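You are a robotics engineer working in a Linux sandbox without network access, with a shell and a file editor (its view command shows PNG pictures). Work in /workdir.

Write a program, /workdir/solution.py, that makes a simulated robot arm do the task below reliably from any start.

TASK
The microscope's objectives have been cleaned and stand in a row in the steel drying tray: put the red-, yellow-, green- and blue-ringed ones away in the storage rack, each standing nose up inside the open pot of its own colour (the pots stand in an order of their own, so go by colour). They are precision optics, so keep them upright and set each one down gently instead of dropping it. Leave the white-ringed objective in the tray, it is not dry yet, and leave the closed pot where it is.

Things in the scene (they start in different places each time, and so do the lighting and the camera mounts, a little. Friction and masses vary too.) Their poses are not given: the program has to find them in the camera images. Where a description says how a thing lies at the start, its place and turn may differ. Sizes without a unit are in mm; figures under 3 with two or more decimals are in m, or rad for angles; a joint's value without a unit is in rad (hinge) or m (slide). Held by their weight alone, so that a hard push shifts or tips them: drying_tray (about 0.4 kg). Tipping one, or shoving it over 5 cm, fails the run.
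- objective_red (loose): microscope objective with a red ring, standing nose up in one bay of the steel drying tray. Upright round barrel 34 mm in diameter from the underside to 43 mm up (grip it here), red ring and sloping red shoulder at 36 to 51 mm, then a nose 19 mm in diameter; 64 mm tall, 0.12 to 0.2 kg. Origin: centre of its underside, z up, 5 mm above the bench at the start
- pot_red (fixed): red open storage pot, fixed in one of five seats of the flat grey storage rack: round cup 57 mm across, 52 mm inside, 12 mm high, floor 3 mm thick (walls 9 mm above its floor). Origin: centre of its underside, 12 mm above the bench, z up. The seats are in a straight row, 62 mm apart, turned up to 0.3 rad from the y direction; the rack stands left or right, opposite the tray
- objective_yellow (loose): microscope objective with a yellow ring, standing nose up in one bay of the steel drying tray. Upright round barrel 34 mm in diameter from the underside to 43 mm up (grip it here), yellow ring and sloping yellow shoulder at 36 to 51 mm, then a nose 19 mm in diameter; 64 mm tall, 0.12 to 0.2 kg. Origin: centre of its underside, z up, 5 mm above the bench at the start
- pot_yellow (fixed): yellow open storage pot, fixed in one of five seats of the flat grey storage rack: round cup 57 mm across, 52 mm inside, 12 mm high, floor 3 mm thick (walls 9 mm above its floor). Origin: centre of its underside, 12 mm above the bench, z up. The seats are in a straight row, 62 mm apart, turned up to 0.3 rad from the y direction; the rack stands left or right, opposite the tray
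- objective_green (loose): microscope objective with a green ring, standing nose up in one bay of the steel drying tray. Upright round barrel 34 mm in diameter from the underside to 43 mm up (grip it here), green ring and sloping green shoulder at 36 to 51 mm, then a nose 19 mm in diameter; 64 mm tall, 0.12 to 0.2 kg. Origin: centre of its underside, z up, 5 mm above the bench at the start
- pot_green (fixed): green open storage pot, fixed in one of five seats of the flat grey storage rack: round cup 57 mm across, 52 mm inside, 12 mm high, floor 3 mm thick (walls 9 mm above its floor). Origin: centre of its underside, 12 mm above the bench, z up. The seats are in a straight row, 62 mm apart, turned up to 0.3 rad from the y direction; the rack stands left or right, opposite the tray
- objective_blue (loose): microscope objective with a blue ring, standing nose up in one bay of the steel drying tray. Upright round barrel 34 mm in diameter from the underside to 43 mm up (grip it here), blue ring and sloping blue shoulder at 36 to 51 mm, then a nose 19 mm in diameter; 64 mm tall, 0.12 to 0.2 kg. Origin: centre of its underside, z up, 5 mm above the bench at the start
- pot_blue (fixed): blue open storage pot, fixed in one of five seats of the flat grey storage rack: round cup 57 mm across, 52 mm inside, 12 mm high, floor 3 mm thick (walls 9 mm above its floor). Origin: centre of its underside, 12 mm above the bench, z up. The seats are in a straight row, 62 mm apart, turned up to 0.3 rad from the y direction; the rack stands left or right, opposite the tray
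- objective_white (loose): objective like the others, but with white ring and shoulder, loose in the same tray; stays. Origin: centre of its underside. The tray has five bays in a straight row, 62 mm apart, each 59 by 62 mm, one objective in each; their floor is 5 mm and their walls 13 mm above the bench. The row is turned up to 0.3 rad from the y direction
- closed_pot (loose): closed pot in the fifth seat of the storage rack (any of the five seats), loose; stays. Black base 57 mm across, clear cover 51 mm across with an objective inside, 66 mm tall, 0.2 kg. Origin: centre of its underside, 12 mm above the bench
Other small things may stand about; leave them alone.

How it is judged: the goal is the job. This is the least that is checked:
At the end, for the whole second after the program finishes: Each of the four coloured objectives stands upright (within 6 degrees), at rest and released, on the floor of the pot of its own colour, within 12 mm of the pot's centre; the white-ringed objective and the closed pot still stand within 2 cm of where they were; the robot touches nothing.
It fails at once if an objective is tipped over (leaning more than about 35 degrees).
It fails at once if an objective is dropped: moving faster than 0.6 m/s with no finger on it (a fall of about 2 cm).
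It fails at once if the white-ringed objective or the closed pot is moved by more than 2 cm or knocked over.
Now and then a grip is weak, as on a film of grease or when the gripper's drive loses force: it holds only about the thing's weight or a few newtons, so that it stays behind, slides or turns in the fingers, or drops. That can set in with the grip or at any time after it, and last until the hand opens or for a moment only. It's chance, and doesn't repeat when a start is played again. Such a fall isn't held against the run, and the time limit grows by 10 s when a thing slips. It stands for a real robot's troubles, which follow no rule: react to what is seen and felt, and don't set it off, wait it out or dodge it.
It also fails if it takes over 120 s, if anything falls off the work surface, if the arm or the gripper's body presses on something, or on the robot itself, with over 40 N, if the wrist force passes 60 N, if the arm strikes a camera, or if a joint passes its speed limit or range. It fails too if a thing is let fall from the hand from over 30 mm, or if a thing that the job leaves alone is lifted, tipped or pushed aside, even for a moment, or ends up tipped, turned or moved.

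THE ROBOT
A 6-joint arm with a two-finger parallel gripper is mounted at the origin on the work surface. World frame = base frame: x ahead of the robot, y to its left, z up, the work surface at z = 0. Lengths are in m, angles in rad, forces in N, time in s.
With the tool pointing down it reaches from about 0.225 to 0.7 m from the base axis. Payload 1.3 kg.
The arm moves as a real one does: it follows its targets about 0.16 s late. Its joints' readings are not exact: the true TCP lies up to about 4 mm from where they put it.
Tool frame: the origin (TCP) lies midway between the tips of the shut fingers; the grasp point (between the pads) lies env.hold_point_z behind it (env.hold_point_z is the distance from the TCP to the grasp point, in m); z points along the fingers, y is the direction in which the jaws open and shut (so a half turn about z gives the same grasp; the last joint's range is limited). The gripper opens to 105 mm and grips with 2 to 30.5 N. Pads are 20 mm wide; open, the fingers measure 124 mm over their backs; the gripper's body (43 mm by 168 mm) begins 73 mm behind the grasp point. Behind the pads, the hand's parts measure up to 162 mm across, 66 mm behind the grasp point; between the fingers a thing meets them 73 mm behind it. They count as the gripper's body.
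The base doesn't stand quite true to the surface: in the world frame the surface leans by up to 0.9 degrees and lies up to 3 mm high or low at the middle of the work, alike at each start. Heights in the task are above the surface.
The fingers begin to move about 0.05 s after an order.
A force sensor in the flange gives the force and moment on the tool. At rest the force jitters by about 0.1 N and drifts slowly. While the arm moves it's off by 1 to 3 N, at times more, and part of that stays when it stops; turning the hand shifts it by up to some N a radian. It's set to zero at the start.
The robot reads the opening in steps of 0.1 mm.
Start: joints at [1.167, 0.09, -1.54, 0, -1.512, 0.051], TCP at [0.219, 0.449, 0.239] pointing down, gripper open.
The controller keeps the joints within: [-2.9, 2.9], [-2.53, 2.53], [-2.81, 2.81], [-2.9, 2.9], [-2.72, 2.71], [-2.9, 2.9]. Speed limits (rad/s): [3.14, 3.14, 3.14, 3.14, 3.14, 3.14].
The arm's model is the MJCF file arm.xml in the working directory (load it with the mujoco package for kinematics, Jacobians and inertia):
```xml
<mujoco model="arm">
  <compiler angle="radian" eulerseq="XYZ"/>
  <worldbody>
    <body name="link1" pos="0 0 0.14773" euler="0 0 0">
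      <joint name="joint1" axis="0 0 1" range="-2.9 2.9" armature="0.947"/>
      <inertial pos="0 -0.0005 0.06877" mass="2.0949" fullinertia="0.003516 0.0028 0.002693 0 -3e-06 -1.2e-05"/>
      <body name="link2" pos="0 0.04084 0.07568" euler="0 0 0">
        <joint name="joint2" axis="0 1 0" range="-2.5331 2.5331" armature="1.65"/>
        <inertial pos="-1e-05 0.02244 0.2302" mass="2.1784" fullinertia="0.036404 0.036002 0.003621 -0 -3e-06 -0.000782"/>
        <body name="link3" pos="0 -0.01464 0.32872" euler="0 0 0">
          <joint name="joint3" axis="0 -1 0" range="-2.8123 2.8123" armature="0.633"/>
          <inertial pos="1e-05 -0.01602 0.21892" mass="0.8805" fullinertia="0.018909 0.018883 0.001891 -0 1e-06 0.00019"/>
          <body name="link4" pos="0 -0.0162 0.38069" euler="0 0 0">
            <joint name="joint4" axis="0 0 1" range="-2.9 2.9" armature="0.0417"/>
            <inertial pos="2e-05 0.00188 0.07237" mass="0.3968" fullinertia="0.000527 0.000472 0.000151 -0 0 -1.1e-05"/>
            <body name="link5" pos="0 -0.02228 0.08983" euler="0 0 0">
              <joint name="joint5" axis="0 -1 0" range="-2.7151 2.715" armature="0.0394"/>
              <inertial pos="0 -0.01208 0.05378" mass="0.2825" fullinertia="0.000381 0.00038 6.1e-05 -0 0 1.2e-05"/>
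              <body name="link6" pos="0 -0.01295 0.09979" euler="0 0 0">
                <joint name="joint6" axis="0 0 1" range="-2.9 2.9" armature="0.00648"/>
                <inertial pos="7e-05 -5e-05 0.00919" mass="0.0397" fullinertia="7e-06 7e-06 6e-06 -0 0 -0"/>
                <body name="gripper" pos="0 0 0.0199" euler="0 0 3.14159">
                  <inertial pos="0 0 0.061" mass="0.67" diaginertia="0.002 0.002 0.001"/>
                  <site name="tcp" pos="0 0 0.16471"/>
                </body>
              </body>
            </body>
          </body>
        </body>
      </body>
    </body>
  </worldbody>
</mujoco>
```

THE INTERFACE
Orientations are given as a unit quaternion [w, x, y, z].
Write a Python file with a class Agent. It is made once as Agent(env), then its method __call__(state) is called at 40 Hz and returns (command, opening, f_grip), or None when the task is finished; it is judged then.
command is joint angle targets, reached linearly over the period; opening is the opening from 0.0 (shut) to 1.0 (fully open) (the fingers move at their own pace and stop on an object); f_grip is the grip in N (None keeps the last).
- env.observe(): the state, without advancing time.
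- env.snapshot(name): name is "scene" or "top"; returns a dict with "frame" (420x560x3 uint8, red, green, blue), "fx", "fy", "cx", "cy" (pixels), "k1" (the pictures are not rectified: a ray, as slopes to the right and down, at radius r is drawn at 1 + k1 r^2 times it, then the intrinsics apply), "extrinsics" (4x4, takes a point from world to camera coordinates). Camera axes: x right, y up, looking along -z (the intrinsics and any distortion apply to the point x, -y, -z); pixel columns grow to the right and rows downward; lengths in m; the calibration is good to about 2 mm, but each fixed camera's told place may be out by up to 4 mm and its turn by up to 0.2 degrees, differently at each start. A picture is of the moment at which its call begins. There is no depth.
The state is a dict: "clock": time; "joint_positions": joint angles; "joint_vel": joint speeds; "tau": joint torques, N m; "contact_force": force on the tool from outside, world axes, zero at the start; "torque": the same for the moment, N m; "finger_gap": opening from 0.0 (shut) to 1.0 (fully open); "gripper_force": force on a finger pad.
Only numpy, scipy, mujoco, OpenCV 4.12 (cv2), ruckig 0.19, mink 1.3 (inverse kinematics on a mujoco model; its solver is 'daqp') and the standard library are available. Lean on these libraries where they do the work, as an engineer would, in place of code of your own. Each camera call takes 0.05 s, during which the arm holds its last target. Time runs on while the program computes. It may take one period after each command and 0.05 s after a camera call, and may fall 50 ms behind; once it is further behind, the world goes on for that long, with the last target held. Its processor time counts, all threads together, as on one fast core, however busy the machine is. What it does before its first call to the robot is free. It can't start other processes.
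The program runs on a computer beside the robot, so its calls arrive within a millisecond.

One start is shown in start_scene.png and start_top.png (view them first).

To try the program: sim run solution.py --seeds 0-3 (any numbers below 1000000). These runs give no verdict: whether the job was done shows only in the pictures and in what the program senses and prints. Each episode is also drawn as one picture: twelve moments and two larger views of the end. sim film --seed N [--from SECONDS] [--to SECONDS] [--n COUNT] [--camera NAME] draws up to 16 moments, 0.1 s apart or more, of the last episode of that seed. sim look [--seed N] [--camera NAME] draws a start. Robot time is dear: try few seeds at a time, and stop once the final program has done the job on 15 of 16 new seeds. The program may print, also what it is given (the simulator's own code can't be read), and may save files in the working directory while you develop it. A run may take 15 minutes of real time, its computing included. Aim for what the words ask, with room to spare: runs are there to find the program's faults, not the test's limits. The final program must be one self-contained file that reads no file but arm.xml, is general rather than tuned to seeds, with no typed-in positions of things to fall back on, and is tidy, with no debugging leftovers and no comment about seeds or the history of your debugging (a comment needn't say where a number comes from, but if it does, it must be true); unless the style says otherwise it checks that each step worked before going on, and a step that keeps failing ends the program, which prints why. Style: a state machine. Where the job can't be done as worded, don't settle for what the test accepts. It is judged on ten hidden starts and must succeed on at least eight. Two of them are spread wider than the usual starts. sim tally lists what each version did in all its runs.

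View /workdir/start_scene.png

View /workdir/start_top.png

```bash
cd /workdir; ls -la; cat arm.xml | head -5; sim --help; sim run --help; sim look --help; sim film --help; nproc; python -V
```

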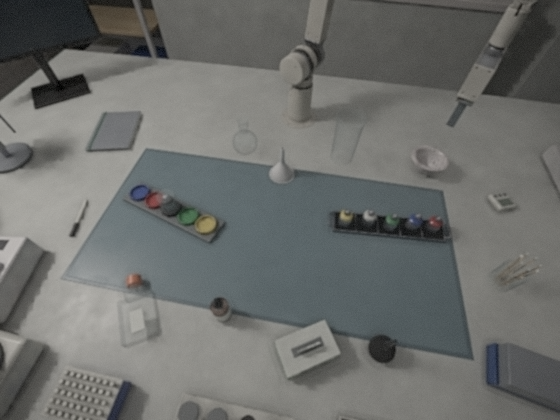

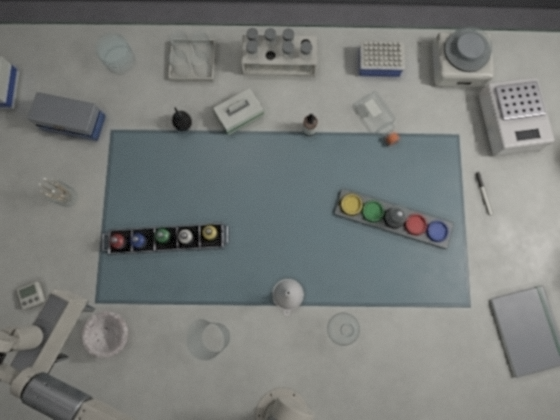

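```text
total 576
drwxr-xr-x  3 agent agent   4096 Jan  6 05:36 .
drwxr-xr-x 23 root  root    4096 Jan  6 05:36 ..
-rw-r--r--  1 agent agent   2062 Jan  1  1970 arm.xml
drwxr-xr-x  2 agent agent   4096 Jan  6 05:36 pics
-rw-r--r--  1 agent agent 298194 Jan  1  1970 start_scene.png
-rw-r--r--  1 agent agent 274216 Jan  1  1970 start_top.png
<mujoco model="arm">
  <compiler angle="radian" eulerseq="XYZ"/>
  <worldbody>
    <body name="link1" pos="0 0 0.14773" euler="0 0 0">
      <joint name="joint1" axis="0 0 1" range="-2.9 2.9" armature="0.947"/>
usage: sim [-h] {run,look,film,tally} ...

positional arguments:
  {run,look,film,tally}

options:
  -h, --help            show this help message and exit
usage: sim run [-h] [--seeds SEEDS] [--film] program

positional arguments:
  program

options:
  -h, --help     show this help message and exit
  --seeds SEEDS
  --film
usage: sim look [-h] [--seed SEED] [--camera CAMERA]

options:
  -h, --help       show this help message and exit
  --seed SEED
  --camera CAMERA
usage: sim film [-h] [--seed SEED] [--from START] [--to STOP] [--n N]
                [--camera CAMERA]

options:
  -h, --help       show this help message and exit
  --seed SEED
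  --from START
  --to STOP
  --n N
  --camera CAMERA
4
Python 3.13.15
```

```bash
cd /workdir; mkdir -p data; cat > grab.py <<'E'
import numpy as np, pickle, time, os
class Agent:
    def __init__(s, env):
        s.env=env
        print([a for a in dir(env) if not a.startswith('_')], env.hold_point_z)
    def __call__(s, st):
        d={n:[s.env.snapshot(n) for _ in range(4)] for n in ('top','scene')}
        d['st']=st
        k=len(os.listdir('data'))
        pickle.dump(d,open(f'data/g{k}.pkl','wb'))
        print(k, st)
        for n in ('top','scene'): print({a:b for a,b in d[n][0].items() if a!='frame'})
        return None
E
sim run grab.py --seeds 0-1; sim look --seed 2; sim look --seed 3 --camera top; ls pics data
```

```text
seed 0: ran (1.7 s)
  peaks (forces smoothed over 0.04 s; joint_speed as a share of its limit): {'wrist_N': 0.02, 'joint_speed': 0.0}
  printed:
    ['Unreachable', 'hold_point_z', 'observe', 'snapshot'] 0.0115
    1 {'clock': 0.0, 'joint_positions': array([ 1.16749308e+00,  9.09335698e-02, -1.54186051e+00,  1.23032641e-04,
           -1.51149822e+00,  5.04730512e-02]), 'joint_vel': array([ 0.00206115, -0.00112191, -0.00396403, -0.00155335, -0.0020716 ,
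            0.00022662]), 'tau': array([-2.22738786e-02, -1.16775279e+01,  8.24505096e+00, -3.67153377e-01,
           -1.25432850e-02,  1.02245774e-02]), 'contact_force': array([0., 0., 0.]), 'torque': array([-5.05591664e-05, -7.11383624e-04,  4.30323352e-04]), 'gripper_force': 0.0, 'finger_gap': 1.00009518370455}
    {'fx': 455.2286757828713, 'fy': 455.2286757828713, 'cx': 288.4019266359722, 'cy': 220.67525353843286, 'k1': -0.022620148304920092, 'extrinsics': array([[ 2.25590857e-02, -9.99733658e-01,  4.86833082e-03,
            -2.29819540e-02],
           [ 9.76979411e-01,  2.30783925e-02,  2.12081629e-01,
            -5.14800748e-01],
           [-2.12137496e-01, -2.81086647e-05,  9.77239828e-01,
            -1.18294273e+00],
           [ 0.00000000e+00,  0.00000000e+00,  0.00000000e+00,
             1.00000000e+00]])}
    {'fx': 285.6460780739793, 'fy': 285.6460780739793, 'cx': 277.8121716992513, 'cy': 210.6692164399032, 'k1': -0.022019466247814517, 'extrinsics': array([[-0.17525553,  0.98451061,  0.00493524,  0.10451512],
           [-0.81654568, -0.14815254,  0.55794622,  0.39480258],
           [ 0.55003514,  0.09375331,  0.82986244, -1.13725638],
           [ 0.        ,  0.        ,  0.        ,  1.        ]])}
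seed 1: ran (1.7 s)
  peaks (forces smoothed over 0.04 s; joint_speed as a share of its limit): {'wrist_N': 0.02, 'joint_speed': 0.0}
  printed:
    ['Unreachable', 'hold_point_z', 'observe', 'snapshot'] 0.0115
    0 {'clock': 0.0, 'joint_positions': array([ 1.16750555e+00,  9.09449937e-02, -1.54187789e+00,  1.10624729e-04,
           -1.51149470e+00,  5.05060228e-02]), 'joint_vel': array([-6.40446246e-04,  7.82529834e-04, -3.38782358e-03, -9.00018181e-05,
            5.44609638e-03,  3.63541452e-03]), 'tau': array([ -0.0167589 , -11.71087699,   8.25763806,  -0.36337656,
             0.01555984,   0.02373478]), 'contact_force': array([0., 0., 0.]), 'torque': array([0.00824534, 0.00549658, 0.00310694]), 'gripper_force': 0.0, 'finger_gap': 1.00009518370455}
    {'fx': 455.2286757828713, 'fy': 455.2286757828713, 'cx': 288.4019266359722, 'cy': 220.67525353843286, 'k1': -0.022620148304920092, 'extrinsics': array([[-0.10322566, -0.99465681,  0.00151469,  0.03308344],
           [ 0.97047675, -0.10038227,  0.21931317, -0.51975363],
           [-0.21798929,  0.02410872,  0.97565334, -1.16313486],
           [ 0.        ,  0.        ,  0.        ,  1.        ]])}
    {'fx': 285.6460780739793, 'fy': 285.6460780739793, 'cx': 277.8121716992513, 'cy': 210.6692164399032, 'k1': -0.022019466247814517, 'extrinsics': array([[-0.21506463,  0.97653935, -0.01086771,  0.13164127],
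           [-0.8337399 , -0.17779815,  0.52274812,  0.42710586],
           [ 0.50855185,  0.12148547,  0.85241791, -1.11122   ],
           [ 0.        ,  0.        ,  0.        ,  1.        ]])}
2 run
picture: /workdir/pics/look_1.png
picture: /workdir/pics/look_2.png
data:
g0.pkl
g1.pkl

pics:
look_1.png
look_2.png
```

View /workdir/pics/look_1.png

View /workdir/pics/look_2.png

```bash
cd /workdir; cat > v.py <<'E'
import pickle,numpy as np,cv2
def proj(c,P):
    E=c['extrinsics'];p=P@E[:3,:3].T+E[:3,3]
    x=p[...,0]/-p[...,2];y=-p[...,1]/-p[...,2];f=1+c['k1']*(x*x+y*y)
    return np.stack([c['cx']+c['fx']*x*f,c['cy']+c['fy']*y*f],-1)
rows=[]
for k in (0,1):
    d=pickle.load(open(f'data/g{k}.pkl','rb'))
    for n in ('top','scene'):
        c=d[n][0];E=c['extrinsics'];print(n,-E[:3,:3].T@E[:3,3])
        F=np.array([s['frame'] for s in d[n]]).astype(float);print(F.std(0,ddof=1).mean(),F.mean((1,2,3)))
        im=F.mean(0).astype(np.uint8)
        im=im[130:330,60:510] if n=='top' else im[130:290,70:520]
        rows.append(cv2.resize(im,None,fx=3.5,fy=3.5,interpolation=cv2.INTER_CUBIC))
    cv2.imwrite(f'pics/z{k}.png',np.vstack(rows[-2:])[...,::-1])
E
python v.py
```

View /workdir/pics/z0.png

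View /workdir/pics/z1.png

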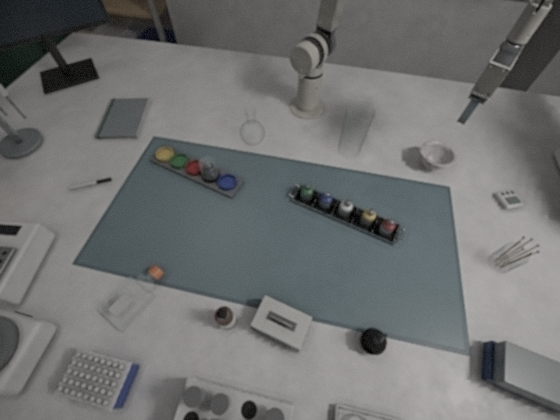

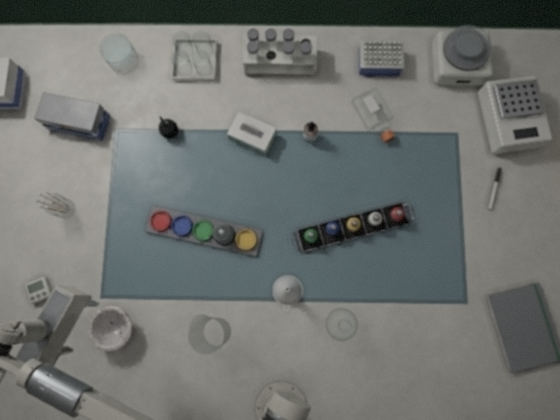

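```text
top [0.25427293 0.00877432 1.24875512]
1.4301007992893893 [116.86754393 116.8602381  116.86392857 116.86555697]
scene [0.94951957 0.08238283 0.72538569]
1.7466891905267061 [115.53688917 115.53701247 115.53748016 115.54177296]
top [ 0.25252168 -0.01112831  1.26531041]
1.379989184479463 [113.78619331 113.78553997 113.78489938 113.78451956]
scene [0.96622216 0.06221631 0.72297194]
1.7743942804626665 [110.22708192 110.22738379 110.22743906 110.22642149]
```

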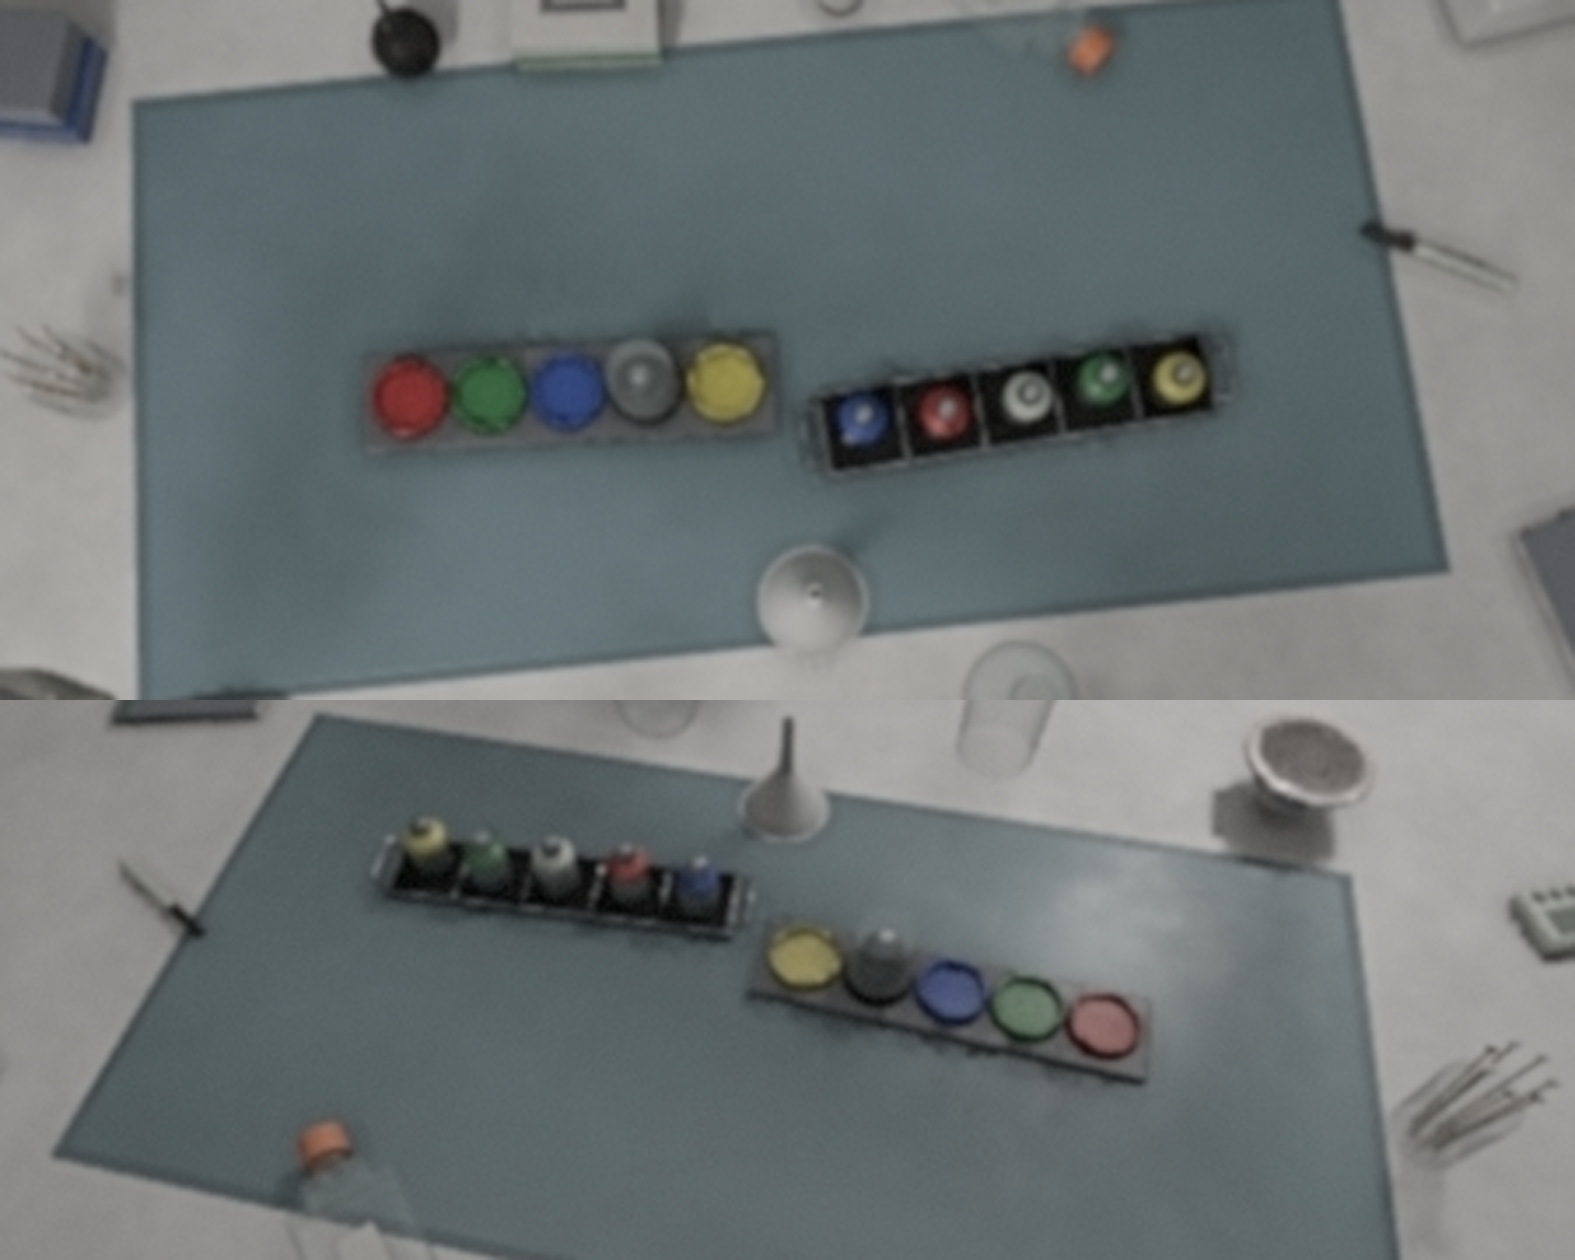

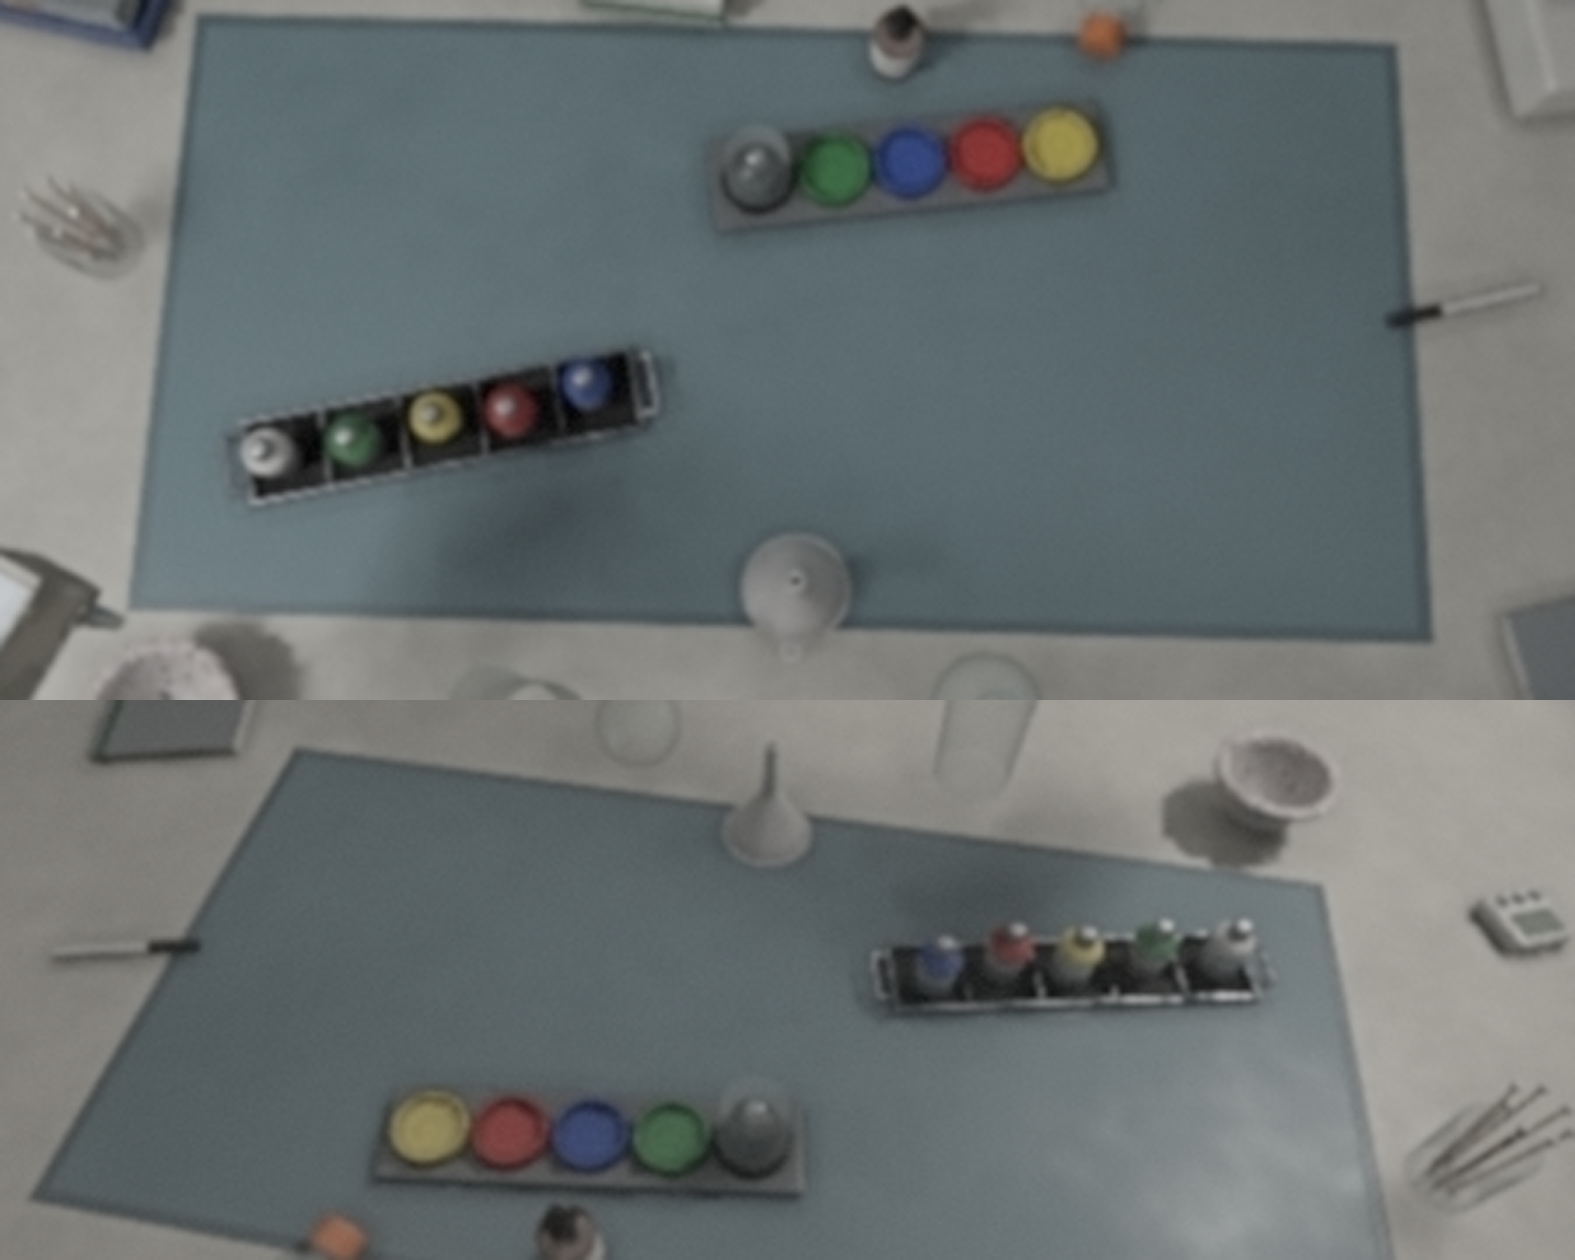

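```bash
cd /workdir; cat > solution.py <<'E'
"""Put four microscope objectives from the drying tray into the pots of their colours."""
import itertools

import cv2
import numpy as np

COLOURS = ("red", "yellow", "green", "blue")
HUES = {"red": 0.0, "yellow": 53.0, "green": 132.0, "blue": 228.0}
PITCH = 0.062
TRAY_FLOOR = 0.005
POT_FLOOR = 0.015
RING = ((0.017, 0.036), (0.017, 0.043), (0.010, 0.051))
POT = ((0.0285, 0.016), (0.0285, 0.024))


class Trouble(Exception):
    """A step cannot be completed."""


class View:
    """A picture, averaged over a few frames, and its camera model."""

    def __init__(self, shots):
        shot = shots[0]
        self.image = np.mean([s["frame"] for s in shots], axis=0, dtype=np.float32)
        self.matrix = np.array([[shot["fx"], 0, shot["cx"]], [0, shot["fy"], shot["cy"]], [0, 0, 1.0]])
        self.distortion = np.array([shot["k1"], 0.0, 0.0, 0.0])
        pose = np.diag([1.0, -1.0, -1.0]) @ np.asarray(shot["extrinsics"])[:3]
        self.rotation, self.translation = pose[:, :3], pose[:, 3]
        self.eye = -self.rotation.T @ self.translation

    def project(self, points):
        local = np.asarray(points) @ self.rotation.T + self.translation
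        slope = local[..., :2] / local[..., 2:]
        slope *= 1 + self.distortion[0] * np.sum(slope ** 2, axis=-1, keepdims=True)
        return slope * np.diag(self.matrix)[:2] + self.matrix[:2, 2]

    def on_level(self, pixel, z):
        """The xy at which the ray of a pixel passes height z."""
        slope = cv2.undistortPoints(np.array([[pixel]], float), self.matrix, self.distortion)[0, 0]
        ray = self.rotation.T @ np.append(slope, 1.0)
        return (self.eye + ray * (z - self.eye[2]) / ray[2])[:2]

    def outline(self, xy, z, shape):
        """Image outline of an upright round shape, given as (radius, height) pairs."""
        angle = np.linspace(0, 2 * np.pi, 24, endpoint=False)
        rim = np.column_stack([np.cos(angle), np.sin(angle), np.zeros_like(angle)])
        points = np.vstack([r * rim + [xy[0], xy[1], z + h] for r, h in shape])
        return cv2.convexHull(self.project(points).astype(np.float32))[:, 0]

    def blobs(self, colour):
        """Centre pixel and pixel area of every patch of a colour."""
        mask = (colourfulness(self.image, colour) > 0.2).astype(np.uint8)
        contours, _ = cv2.findContours(mask, cv2.RETR_EXTERNAL, cv2.CHAIN_APPROX_NONE)
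        return [centroid(cv2.convexHull(c)) for c in contours if cv2.contourArea(cv2.convexHull(c)) > 25]

    def refine(self, colour, xy, z, shape, margin=0.012):
        """Position of a coloured shape that stands near xy at height z, or None if it is not seen."""
        zoom = 4
        window = self.outline(xy, z, [(r + margin, h) for r, h in shape])
        low = np.floor(window.min(axis=0)).astype(int)
        high = np.ceil(window.max(axis=0)).astype(int) + 1
        if (low < 0).any() or (high > self.image.shape[1::-1]).any():
            return None
        patch = cv2.resize(self.image[low[1]:high[1], low[0]:high[0]], None, fx=zoom, fy=zoom,
                           interpolation=cv2.INTER_CUBIC)
        score = colourfulness(patch, colour)
        level = max(0.5 * np.percentile(score, 92), 0.1)
        count, labels, stats, _ = cv2.connectedComponentsWithStats((score > level).astype(np.uint8))
        if count < 2:
            return None
        areas = stats[1:, cv2.CC_STAT_AREA]
        mask = np.isin(labels, 1 + np.flatnonzero(areas > 0.2 * areas.max())).astype(np.uint8)
        pixel, area = centroid(cv2.convexHull(cv2.findNonZero(mask)))
        pixel = (pixel + 0.5) / zoom - 0.5 + low
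        model_pixel, model_area = centroid(self.outline(xy, z, shape))
        self.ratio = area / zoom ** 2 / model_area
        if not 0.55 < area / zoom ** 2 / model_area < 1.5:
            return None
        level_z = z + shape[0][1]
        return xy + self.on_level(pixel, level_z) - self.on_level(model_pixel, level_z)


def centroid(polygon):
    m = cv2.moments(polygon.astype(np.float32))
    return np.array([m["m10"], m["m01"]]) / max(m["m00"], 1e-9), m["m00"]


def colourfulness(image, colour):
    """Per pixel, how strongly it has the given colour; about zero for greys and the mat."""
    r, g, b = cv2.split(image)
    lead = {"red": lambda: r - np.maximum(g, b), "yellow": lambda: np.minimum(r, g) - b,
            "green": lambda: g - np.maximum(r, b), "blue": lambda: b - np.maximum(r, g)}[colour]()
    hue = cv2.cvtColor(image, cv2.COLOR_RGB2HSV)[..., 0]
    near = np.abs((hue - HUES[colour] + 180) % 360 - 180) < (16 if colour in ("red", "yellow") else 35)
    return np.maximum(lead, 0) * near / (np.maximum(np.maximum(r, g), b) * 0.5 + 50)
E
cat > p.py <<'E'
import pickle,numpy as np,glob
from solution import *
np.set_printoptions(precision=1,suppress=True)
for f in sorted(glob.glob('data/g*.pkl')):
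    d=pickle.load(open(f,'rb'));T=View(d['top']);S=View(d['scene']);print(f)
    for c in COLOURS:
        for px,a in T.blobs(c):
            for nm,z,sh in(('ring',.005,RING),('pot',0,POT)):
                xy=T.on_level(px,z+sh[1][1]);r=a/centroid(T.outline(xy,z,sh))[1]
                if .55<r<1.5:
                    t=T.refine(c,xy,z,sh);s=S.refine(c,xy,z,sh)
                    print(c,nm,round(r,2),xy*1e3,None if t is None else t*1e3,round(T.ratio,2),None if s is None or t is None else (s-t)*1e3,round(S.ratio,2))
d=pickle.load(open('data/g0.pkl','rb'));T=View(d['top']);S=View(d['scene'])
for z in (.08,.1,.11,.12,.13,.14): print(z,T.on_level((60+815/3.5,130+592/3.5),z)*1e3,S.on_level((70+788/3.5,130+18/3.5),z)*1e3)
E
python p.py
```

```text
data/g0.pkl
red pot 0.61 [ 443.  -124.3] [ 443.2 -125. ] 0.66 None 0.41
red pot 1.15 [495.9 288.9] [497.2 289.5] 1.02 [ 7.3 -3.8] 1.03
yellow pot 0.59 [ 449.7 -310. ] [ 450.9 -311.2] 0.7 None 0.43
yellow pot 1.19 [483.   42.8] [483.7  42.9] 1.12 [ 7.2 -3.8] 1.09
green pot 0.84 [493.  227.4] [493.8 227.9] 0.95 [ 7.9 -4.4] 0.9
green ring 0.61 [ 450.8 -243.4] None 1.56 None 0.73
blue ring 1.27 [440.4 -59.3] None 1.6 None 1.14
blue pot 1.04 [489.  165.1] [489.8 165.6] 1.05 [ 7.5 -3.9] 1.04
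blue ring 0.67 [765.7 535.2] None 2.17 None 1.08
blue pot 0.95 [ 954.1 -272.2] [ 956.1 -272.2] 0.75 None 0.12
data/g1.pkl
red pot 0.58 [443.5 217.4] [443.9 218. ] 0.65 None 0.44
red pot 1.14 [ 663.5 -158.2] [ 664.8 -158.8] 1.02 [ 1.3 -0.8] 0.99
yellow ring 1.4 [431.9 270.4] None 1.74 None 1.13
yellow pot 1.15 [ 672.2 -219.8] [ 673.6 -220.6] 1.11 [ 0.5 -0.6] 1.08
green pot 0.83 [646.8 -34.8] [648.  -34.8] 0.96 [ 0.7 -1.1] 0.94
blue ring 1.15 [462.4 155.5] None 1.56 None 0.99
blue pot 1.03 [654.8 -96.7] [656.5 -96.8] 1.04 [ 0.6 -0.9] 0.97
blue pot 0.81 [ 957.8 -280.1] [ 959.7 -280.6] 0.72 None 0.08
blue pot 1.47 [884.6 817.1] [876.1 820.4] 1.39 None 0.08
0.08 [311.5 -10.3] [279.  -16.3]
0.1 [310.5 -10. ] [299.8 -13.2]
0.11 [310.   -9.8] [310.2 -11.7]
0.12 [309.5  -9.6] [320.6 -10.1]
0.13 [309.   -9.5] [331.   -8.6]
0.14 [308.5  -9.3] [341.4  -7.1]
```

```bash
cd /workdir; cat > p2.py <<'E'
import pickle,numpy as np,glob
from solution import *
rows=[]
for f,ps in (('data/g0.pkl',[('red',.433,-.119),('yellow',.44,-.302),('green',.451,-.243),('blue',.44,-.059)]),):
  d=pickle.load(open(f,'rb'));T=View(d['top']);S=View(d['scene'])
  for V in (T,S):
    r=[];r2=[]
    for c,x,y in ps:
        p=np.round(V.project([x,y,.045])).astype(int)
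        patch=cv2.resize(V.image[p[1]-14:p[1]+14,p[0]-14:p[0]+14],None,fx=10,fy=10,interpolation=cv2.INTER_CUBIC)
        r.append(patch*1.4);r2.append(np.repeat(colourfulness(patch,c)[...,None],3,2)*300)
    rows+= [np.hstack(r),np.hstack(r2)]
cv2.imwrite('pics/z.png',np.clip(np.vstack(rows),0,255).astype(np.uint8)[...,::-1])
E
python p2.py
```

View /workdir/pics/z.png

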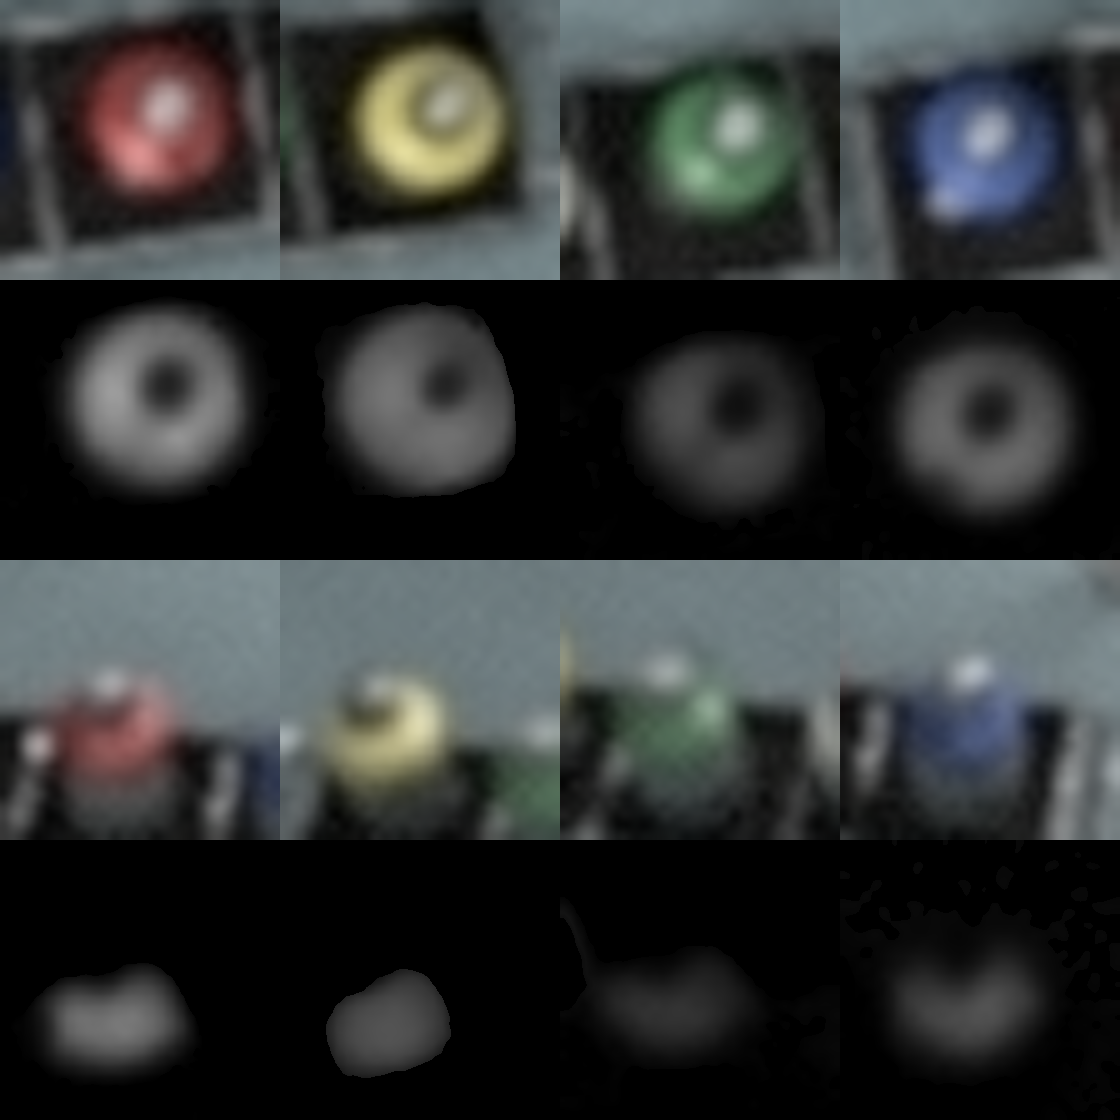

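```bash
cd /workdir; cat > p3.py <<'E'
import pickle,numpy as np,glob
import solution
from solution import *
np.set_printoptions(precision=1,suppress=True,linewidth=200)
def mk(gam,norm):
    def f(image,colour):
        im=(np.maximum(image,0)/128)**gam
        r,g,b=cv2.split(im)
        L={"red": r - np.maximum(g, b), "yellow": np.minimum(r, g) - b,"green": g - np.maximum(r, b), "blue": b - np.maximum(r, g)}
        l=L[colour]; l=np.where(l>=np.max(list(L.values()),0),l,0)
        return np.maximum(l,0)/(norm*im.max(-1)+(1-norm))*2
    return f
orig=colourfulness
for name,fn in (('orig',orig),('g1',mk(1,0)),('g2.2',mk(2.2,0)),('g2.2n',mk(2.2,.5))):
  print(name)
  for f in sorted(glob.glob('data/g*.pkl')):
    d=pickle.load(open(f,'rb'));T=View(d['top']);S=View(d['scene'])
    out={'ring':[],'pot':[]}
    for c in COLOURS:
        solution.colourfulness=orig
        for px,a in T.blobs(c):
            solution.colourfulness=fn
            xy=T.on_level(px,.03)
            if xy[0]>.72: continue
            nm,z,sh=('ring',.005,[(r+.001,h) for r,h in RING]) if a<260 else ('pot',0,POT)
            xy=T.on_level(px,z+sh[1][1])
            t=T.refine(c,xy,z,sh);s=S.refine(c,xy,z,sh)
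            out[nm].append(f"{c[0]} {T.ratio:.2f} {S.ratio:.2f} {None if t is None else t*1e3} {None if s is None or t is None else (s-t)*1e3}")
    for k in out: print('  ',k,' | '.join(out[k]))
E
sed -i 's/< 1.5:/< 2.0:/' solution.py; python p3.py
```

```text
orig
   ring r 1.52 0.85 [ 439.5 -122.3] [ 7.8 -2.6] | y 1.60 0.94 [ 446.8 -304.9] [ 8.6 -1.9] | g 1.40 0.66 [ 452.3 -246.9] [ 8.3 -4.4] | b 1.44 1.05 [440.8 -59.6] [ 6.3 -2.3]
   pot r 1.02 1.03 [497.2 289.5] [ 7.3 -3.8] | y 1.12 1.09 [483.7  42.9] [ 7.2 -3.8] | g 0.95 0.90 [493.8 227.9] [ 7.9 -4.4] | b 1.05 1.04 [489.8 165.6] [ 7.5 -3.9]
   ring r 1.48 0.87 [440.1 213.6] [-2.1  0.3] | y 1.57 1.02 [432.5 270.9] [-2.2  1. ] | g 1.29 0.52 [413.7 335.1] None | g 2.24 1.69 None None | b 1.40 0.89 [463.1 156.1] [-1.5 -1.7]
   pot r 1.02 0.99 [ 664.8 -158.8] [ 1.3 -0.8] | y 1.11 1.08 [ 673.6 -220.6] [ 0.5 -0.6] | b 1.04 0.97 [656.5 -96.8] [ 0.6 -0.9]
g1
   ring r 1.26 0.80 [ 439.2 -122.1] [ 7.5 -2.8] | y 1.22 0.85 [ 446.4 -304.8] [ 7.8 -2. ] | g 1.15 0.86 [ 451.9 -246.4] [ 7.7 -4.4] | b 1.21 1.01 [440.3 -59.1] [ 5.9 -2.5]
   pot r 0.93 0.91 [497.1 289.7] [ 6.4 -3.8] | y 0.97 0.92 [483.7  42.6] [ 6.3 -4.1] | g 0.89 0.89 [493.8 227.9] [ 7.1 -4.5] | b 0.94 0.93 [489.9 165.8] [ 6.1 -3.9]
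   ring r 1.29 0.84 [440.  213.6] [-2.1  0.4] | y 1.28 0.93 [432.7 271. ] [-3.   0.4] | g 1.18 0.82 [413.4 334.8] [-2.3  0. ] | g 2.01 1.58 None None | b 1.26 0.96 [463.5 156.5] [-2.2 -2.3]
   pot r 0.93 0.89 [ 665.1 -159.1] [ 0.7 -1. ] | y 0.98 0.95 [ 673.7 -219.8] [-0.4 -1.3] | b 0.94 0.89 [656.7 -96.9] [ 0.  -1.2]
g2.2
   ring r 0.87 0.74 [ 437.5 -121.1] [ 7.9 -3.6] | y 0.89 0.72 [ 446.  -304.6] [ 5.8 -2.5] | g 0.83 0.76 [ 451.  -245.8] [ 7.1 -3.7] | b 0.82 0.96 [438.4 -57.8] [ 4.4 -2.7]
   pot r 0.78 0.63 [496.6 289.3] [ 7.  -3.9] | y 0.89 0.71 [483.9  42.5] [ 7.4 -4. ] | g 0.79 0.66 [494.1 227.4] [ 7.1 -3.9] | b 0.78 0.65 [490.  165.9] [ 7.6 -3.9]
   ring r 0.94 0.81 [439.1 213.5] [-1.4  1.5] | y 0.98 0.88 [432.8 271.3] [-4.5  0.2] | g 0.90 1.04 [412.6 334.9] [-3.1 -0.4] | g 1.61 1.27 [639.6 -37.3] [17.8  2.4] | b 0.97 1.00 [463.9 156.8] [-3.4 -2.5]
   pot r 0.75 0.68 [ 664.8 -159.5] [ 2.5 -1.1] | y 0.86 0.78 [ 674.  -220.3] [ 0.5 -1.4] | b 0.76 0.68 [656.5 -97.7] [ 2.3 -0.8]
g2.2n
   ring r 0.99 0.78 [ 438.1 -121.6] [ 7.8 -3.2] | y 1.03 0.80 [ 446.4 -305. ] [ 6.4 -2.1] | g 0.91 0.84 [ 451.1 -246.1] [ 7.5 -3.9] | b 0.96 0.99 [439.2 -58.4] [ 4.9 -2.5]
   pot r 0.94 0.81 [497.  290.2] [ 5.1 -4.1] | y 1.01 0.88 [483.8  42.7] [ 5.7 -4.3] | g 0.87 0.76 [494. 228.] [ 6.6 -4.7] | b 0.92 0.81 [490.2 166.2] [ 5.4 -4.4]
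   ring r 1.05 0.84 [439.5 213.3] [-1.6  1. ] | y 1.11 0.94 [433.  271.1] [-3.8  0.1] | g 1.04 1.00 [413.1 334.7] [-2.7 -0.1] | g 1.86 1.44 [639.9 -36.4] [16.3  2.4] | b 1.09 0.99 [464.1 156.5] [-3.1 -2.4]
   pot r 0.95 0.83 [ 665.3 -159.1] [ 0.8 -1.4] | y 1.01 0.95 [ 674.  -220.1] [-1.3 -1.6] | b 0.92 0.80 [657.2 -96.8] [ 0.4 -1.5]
```

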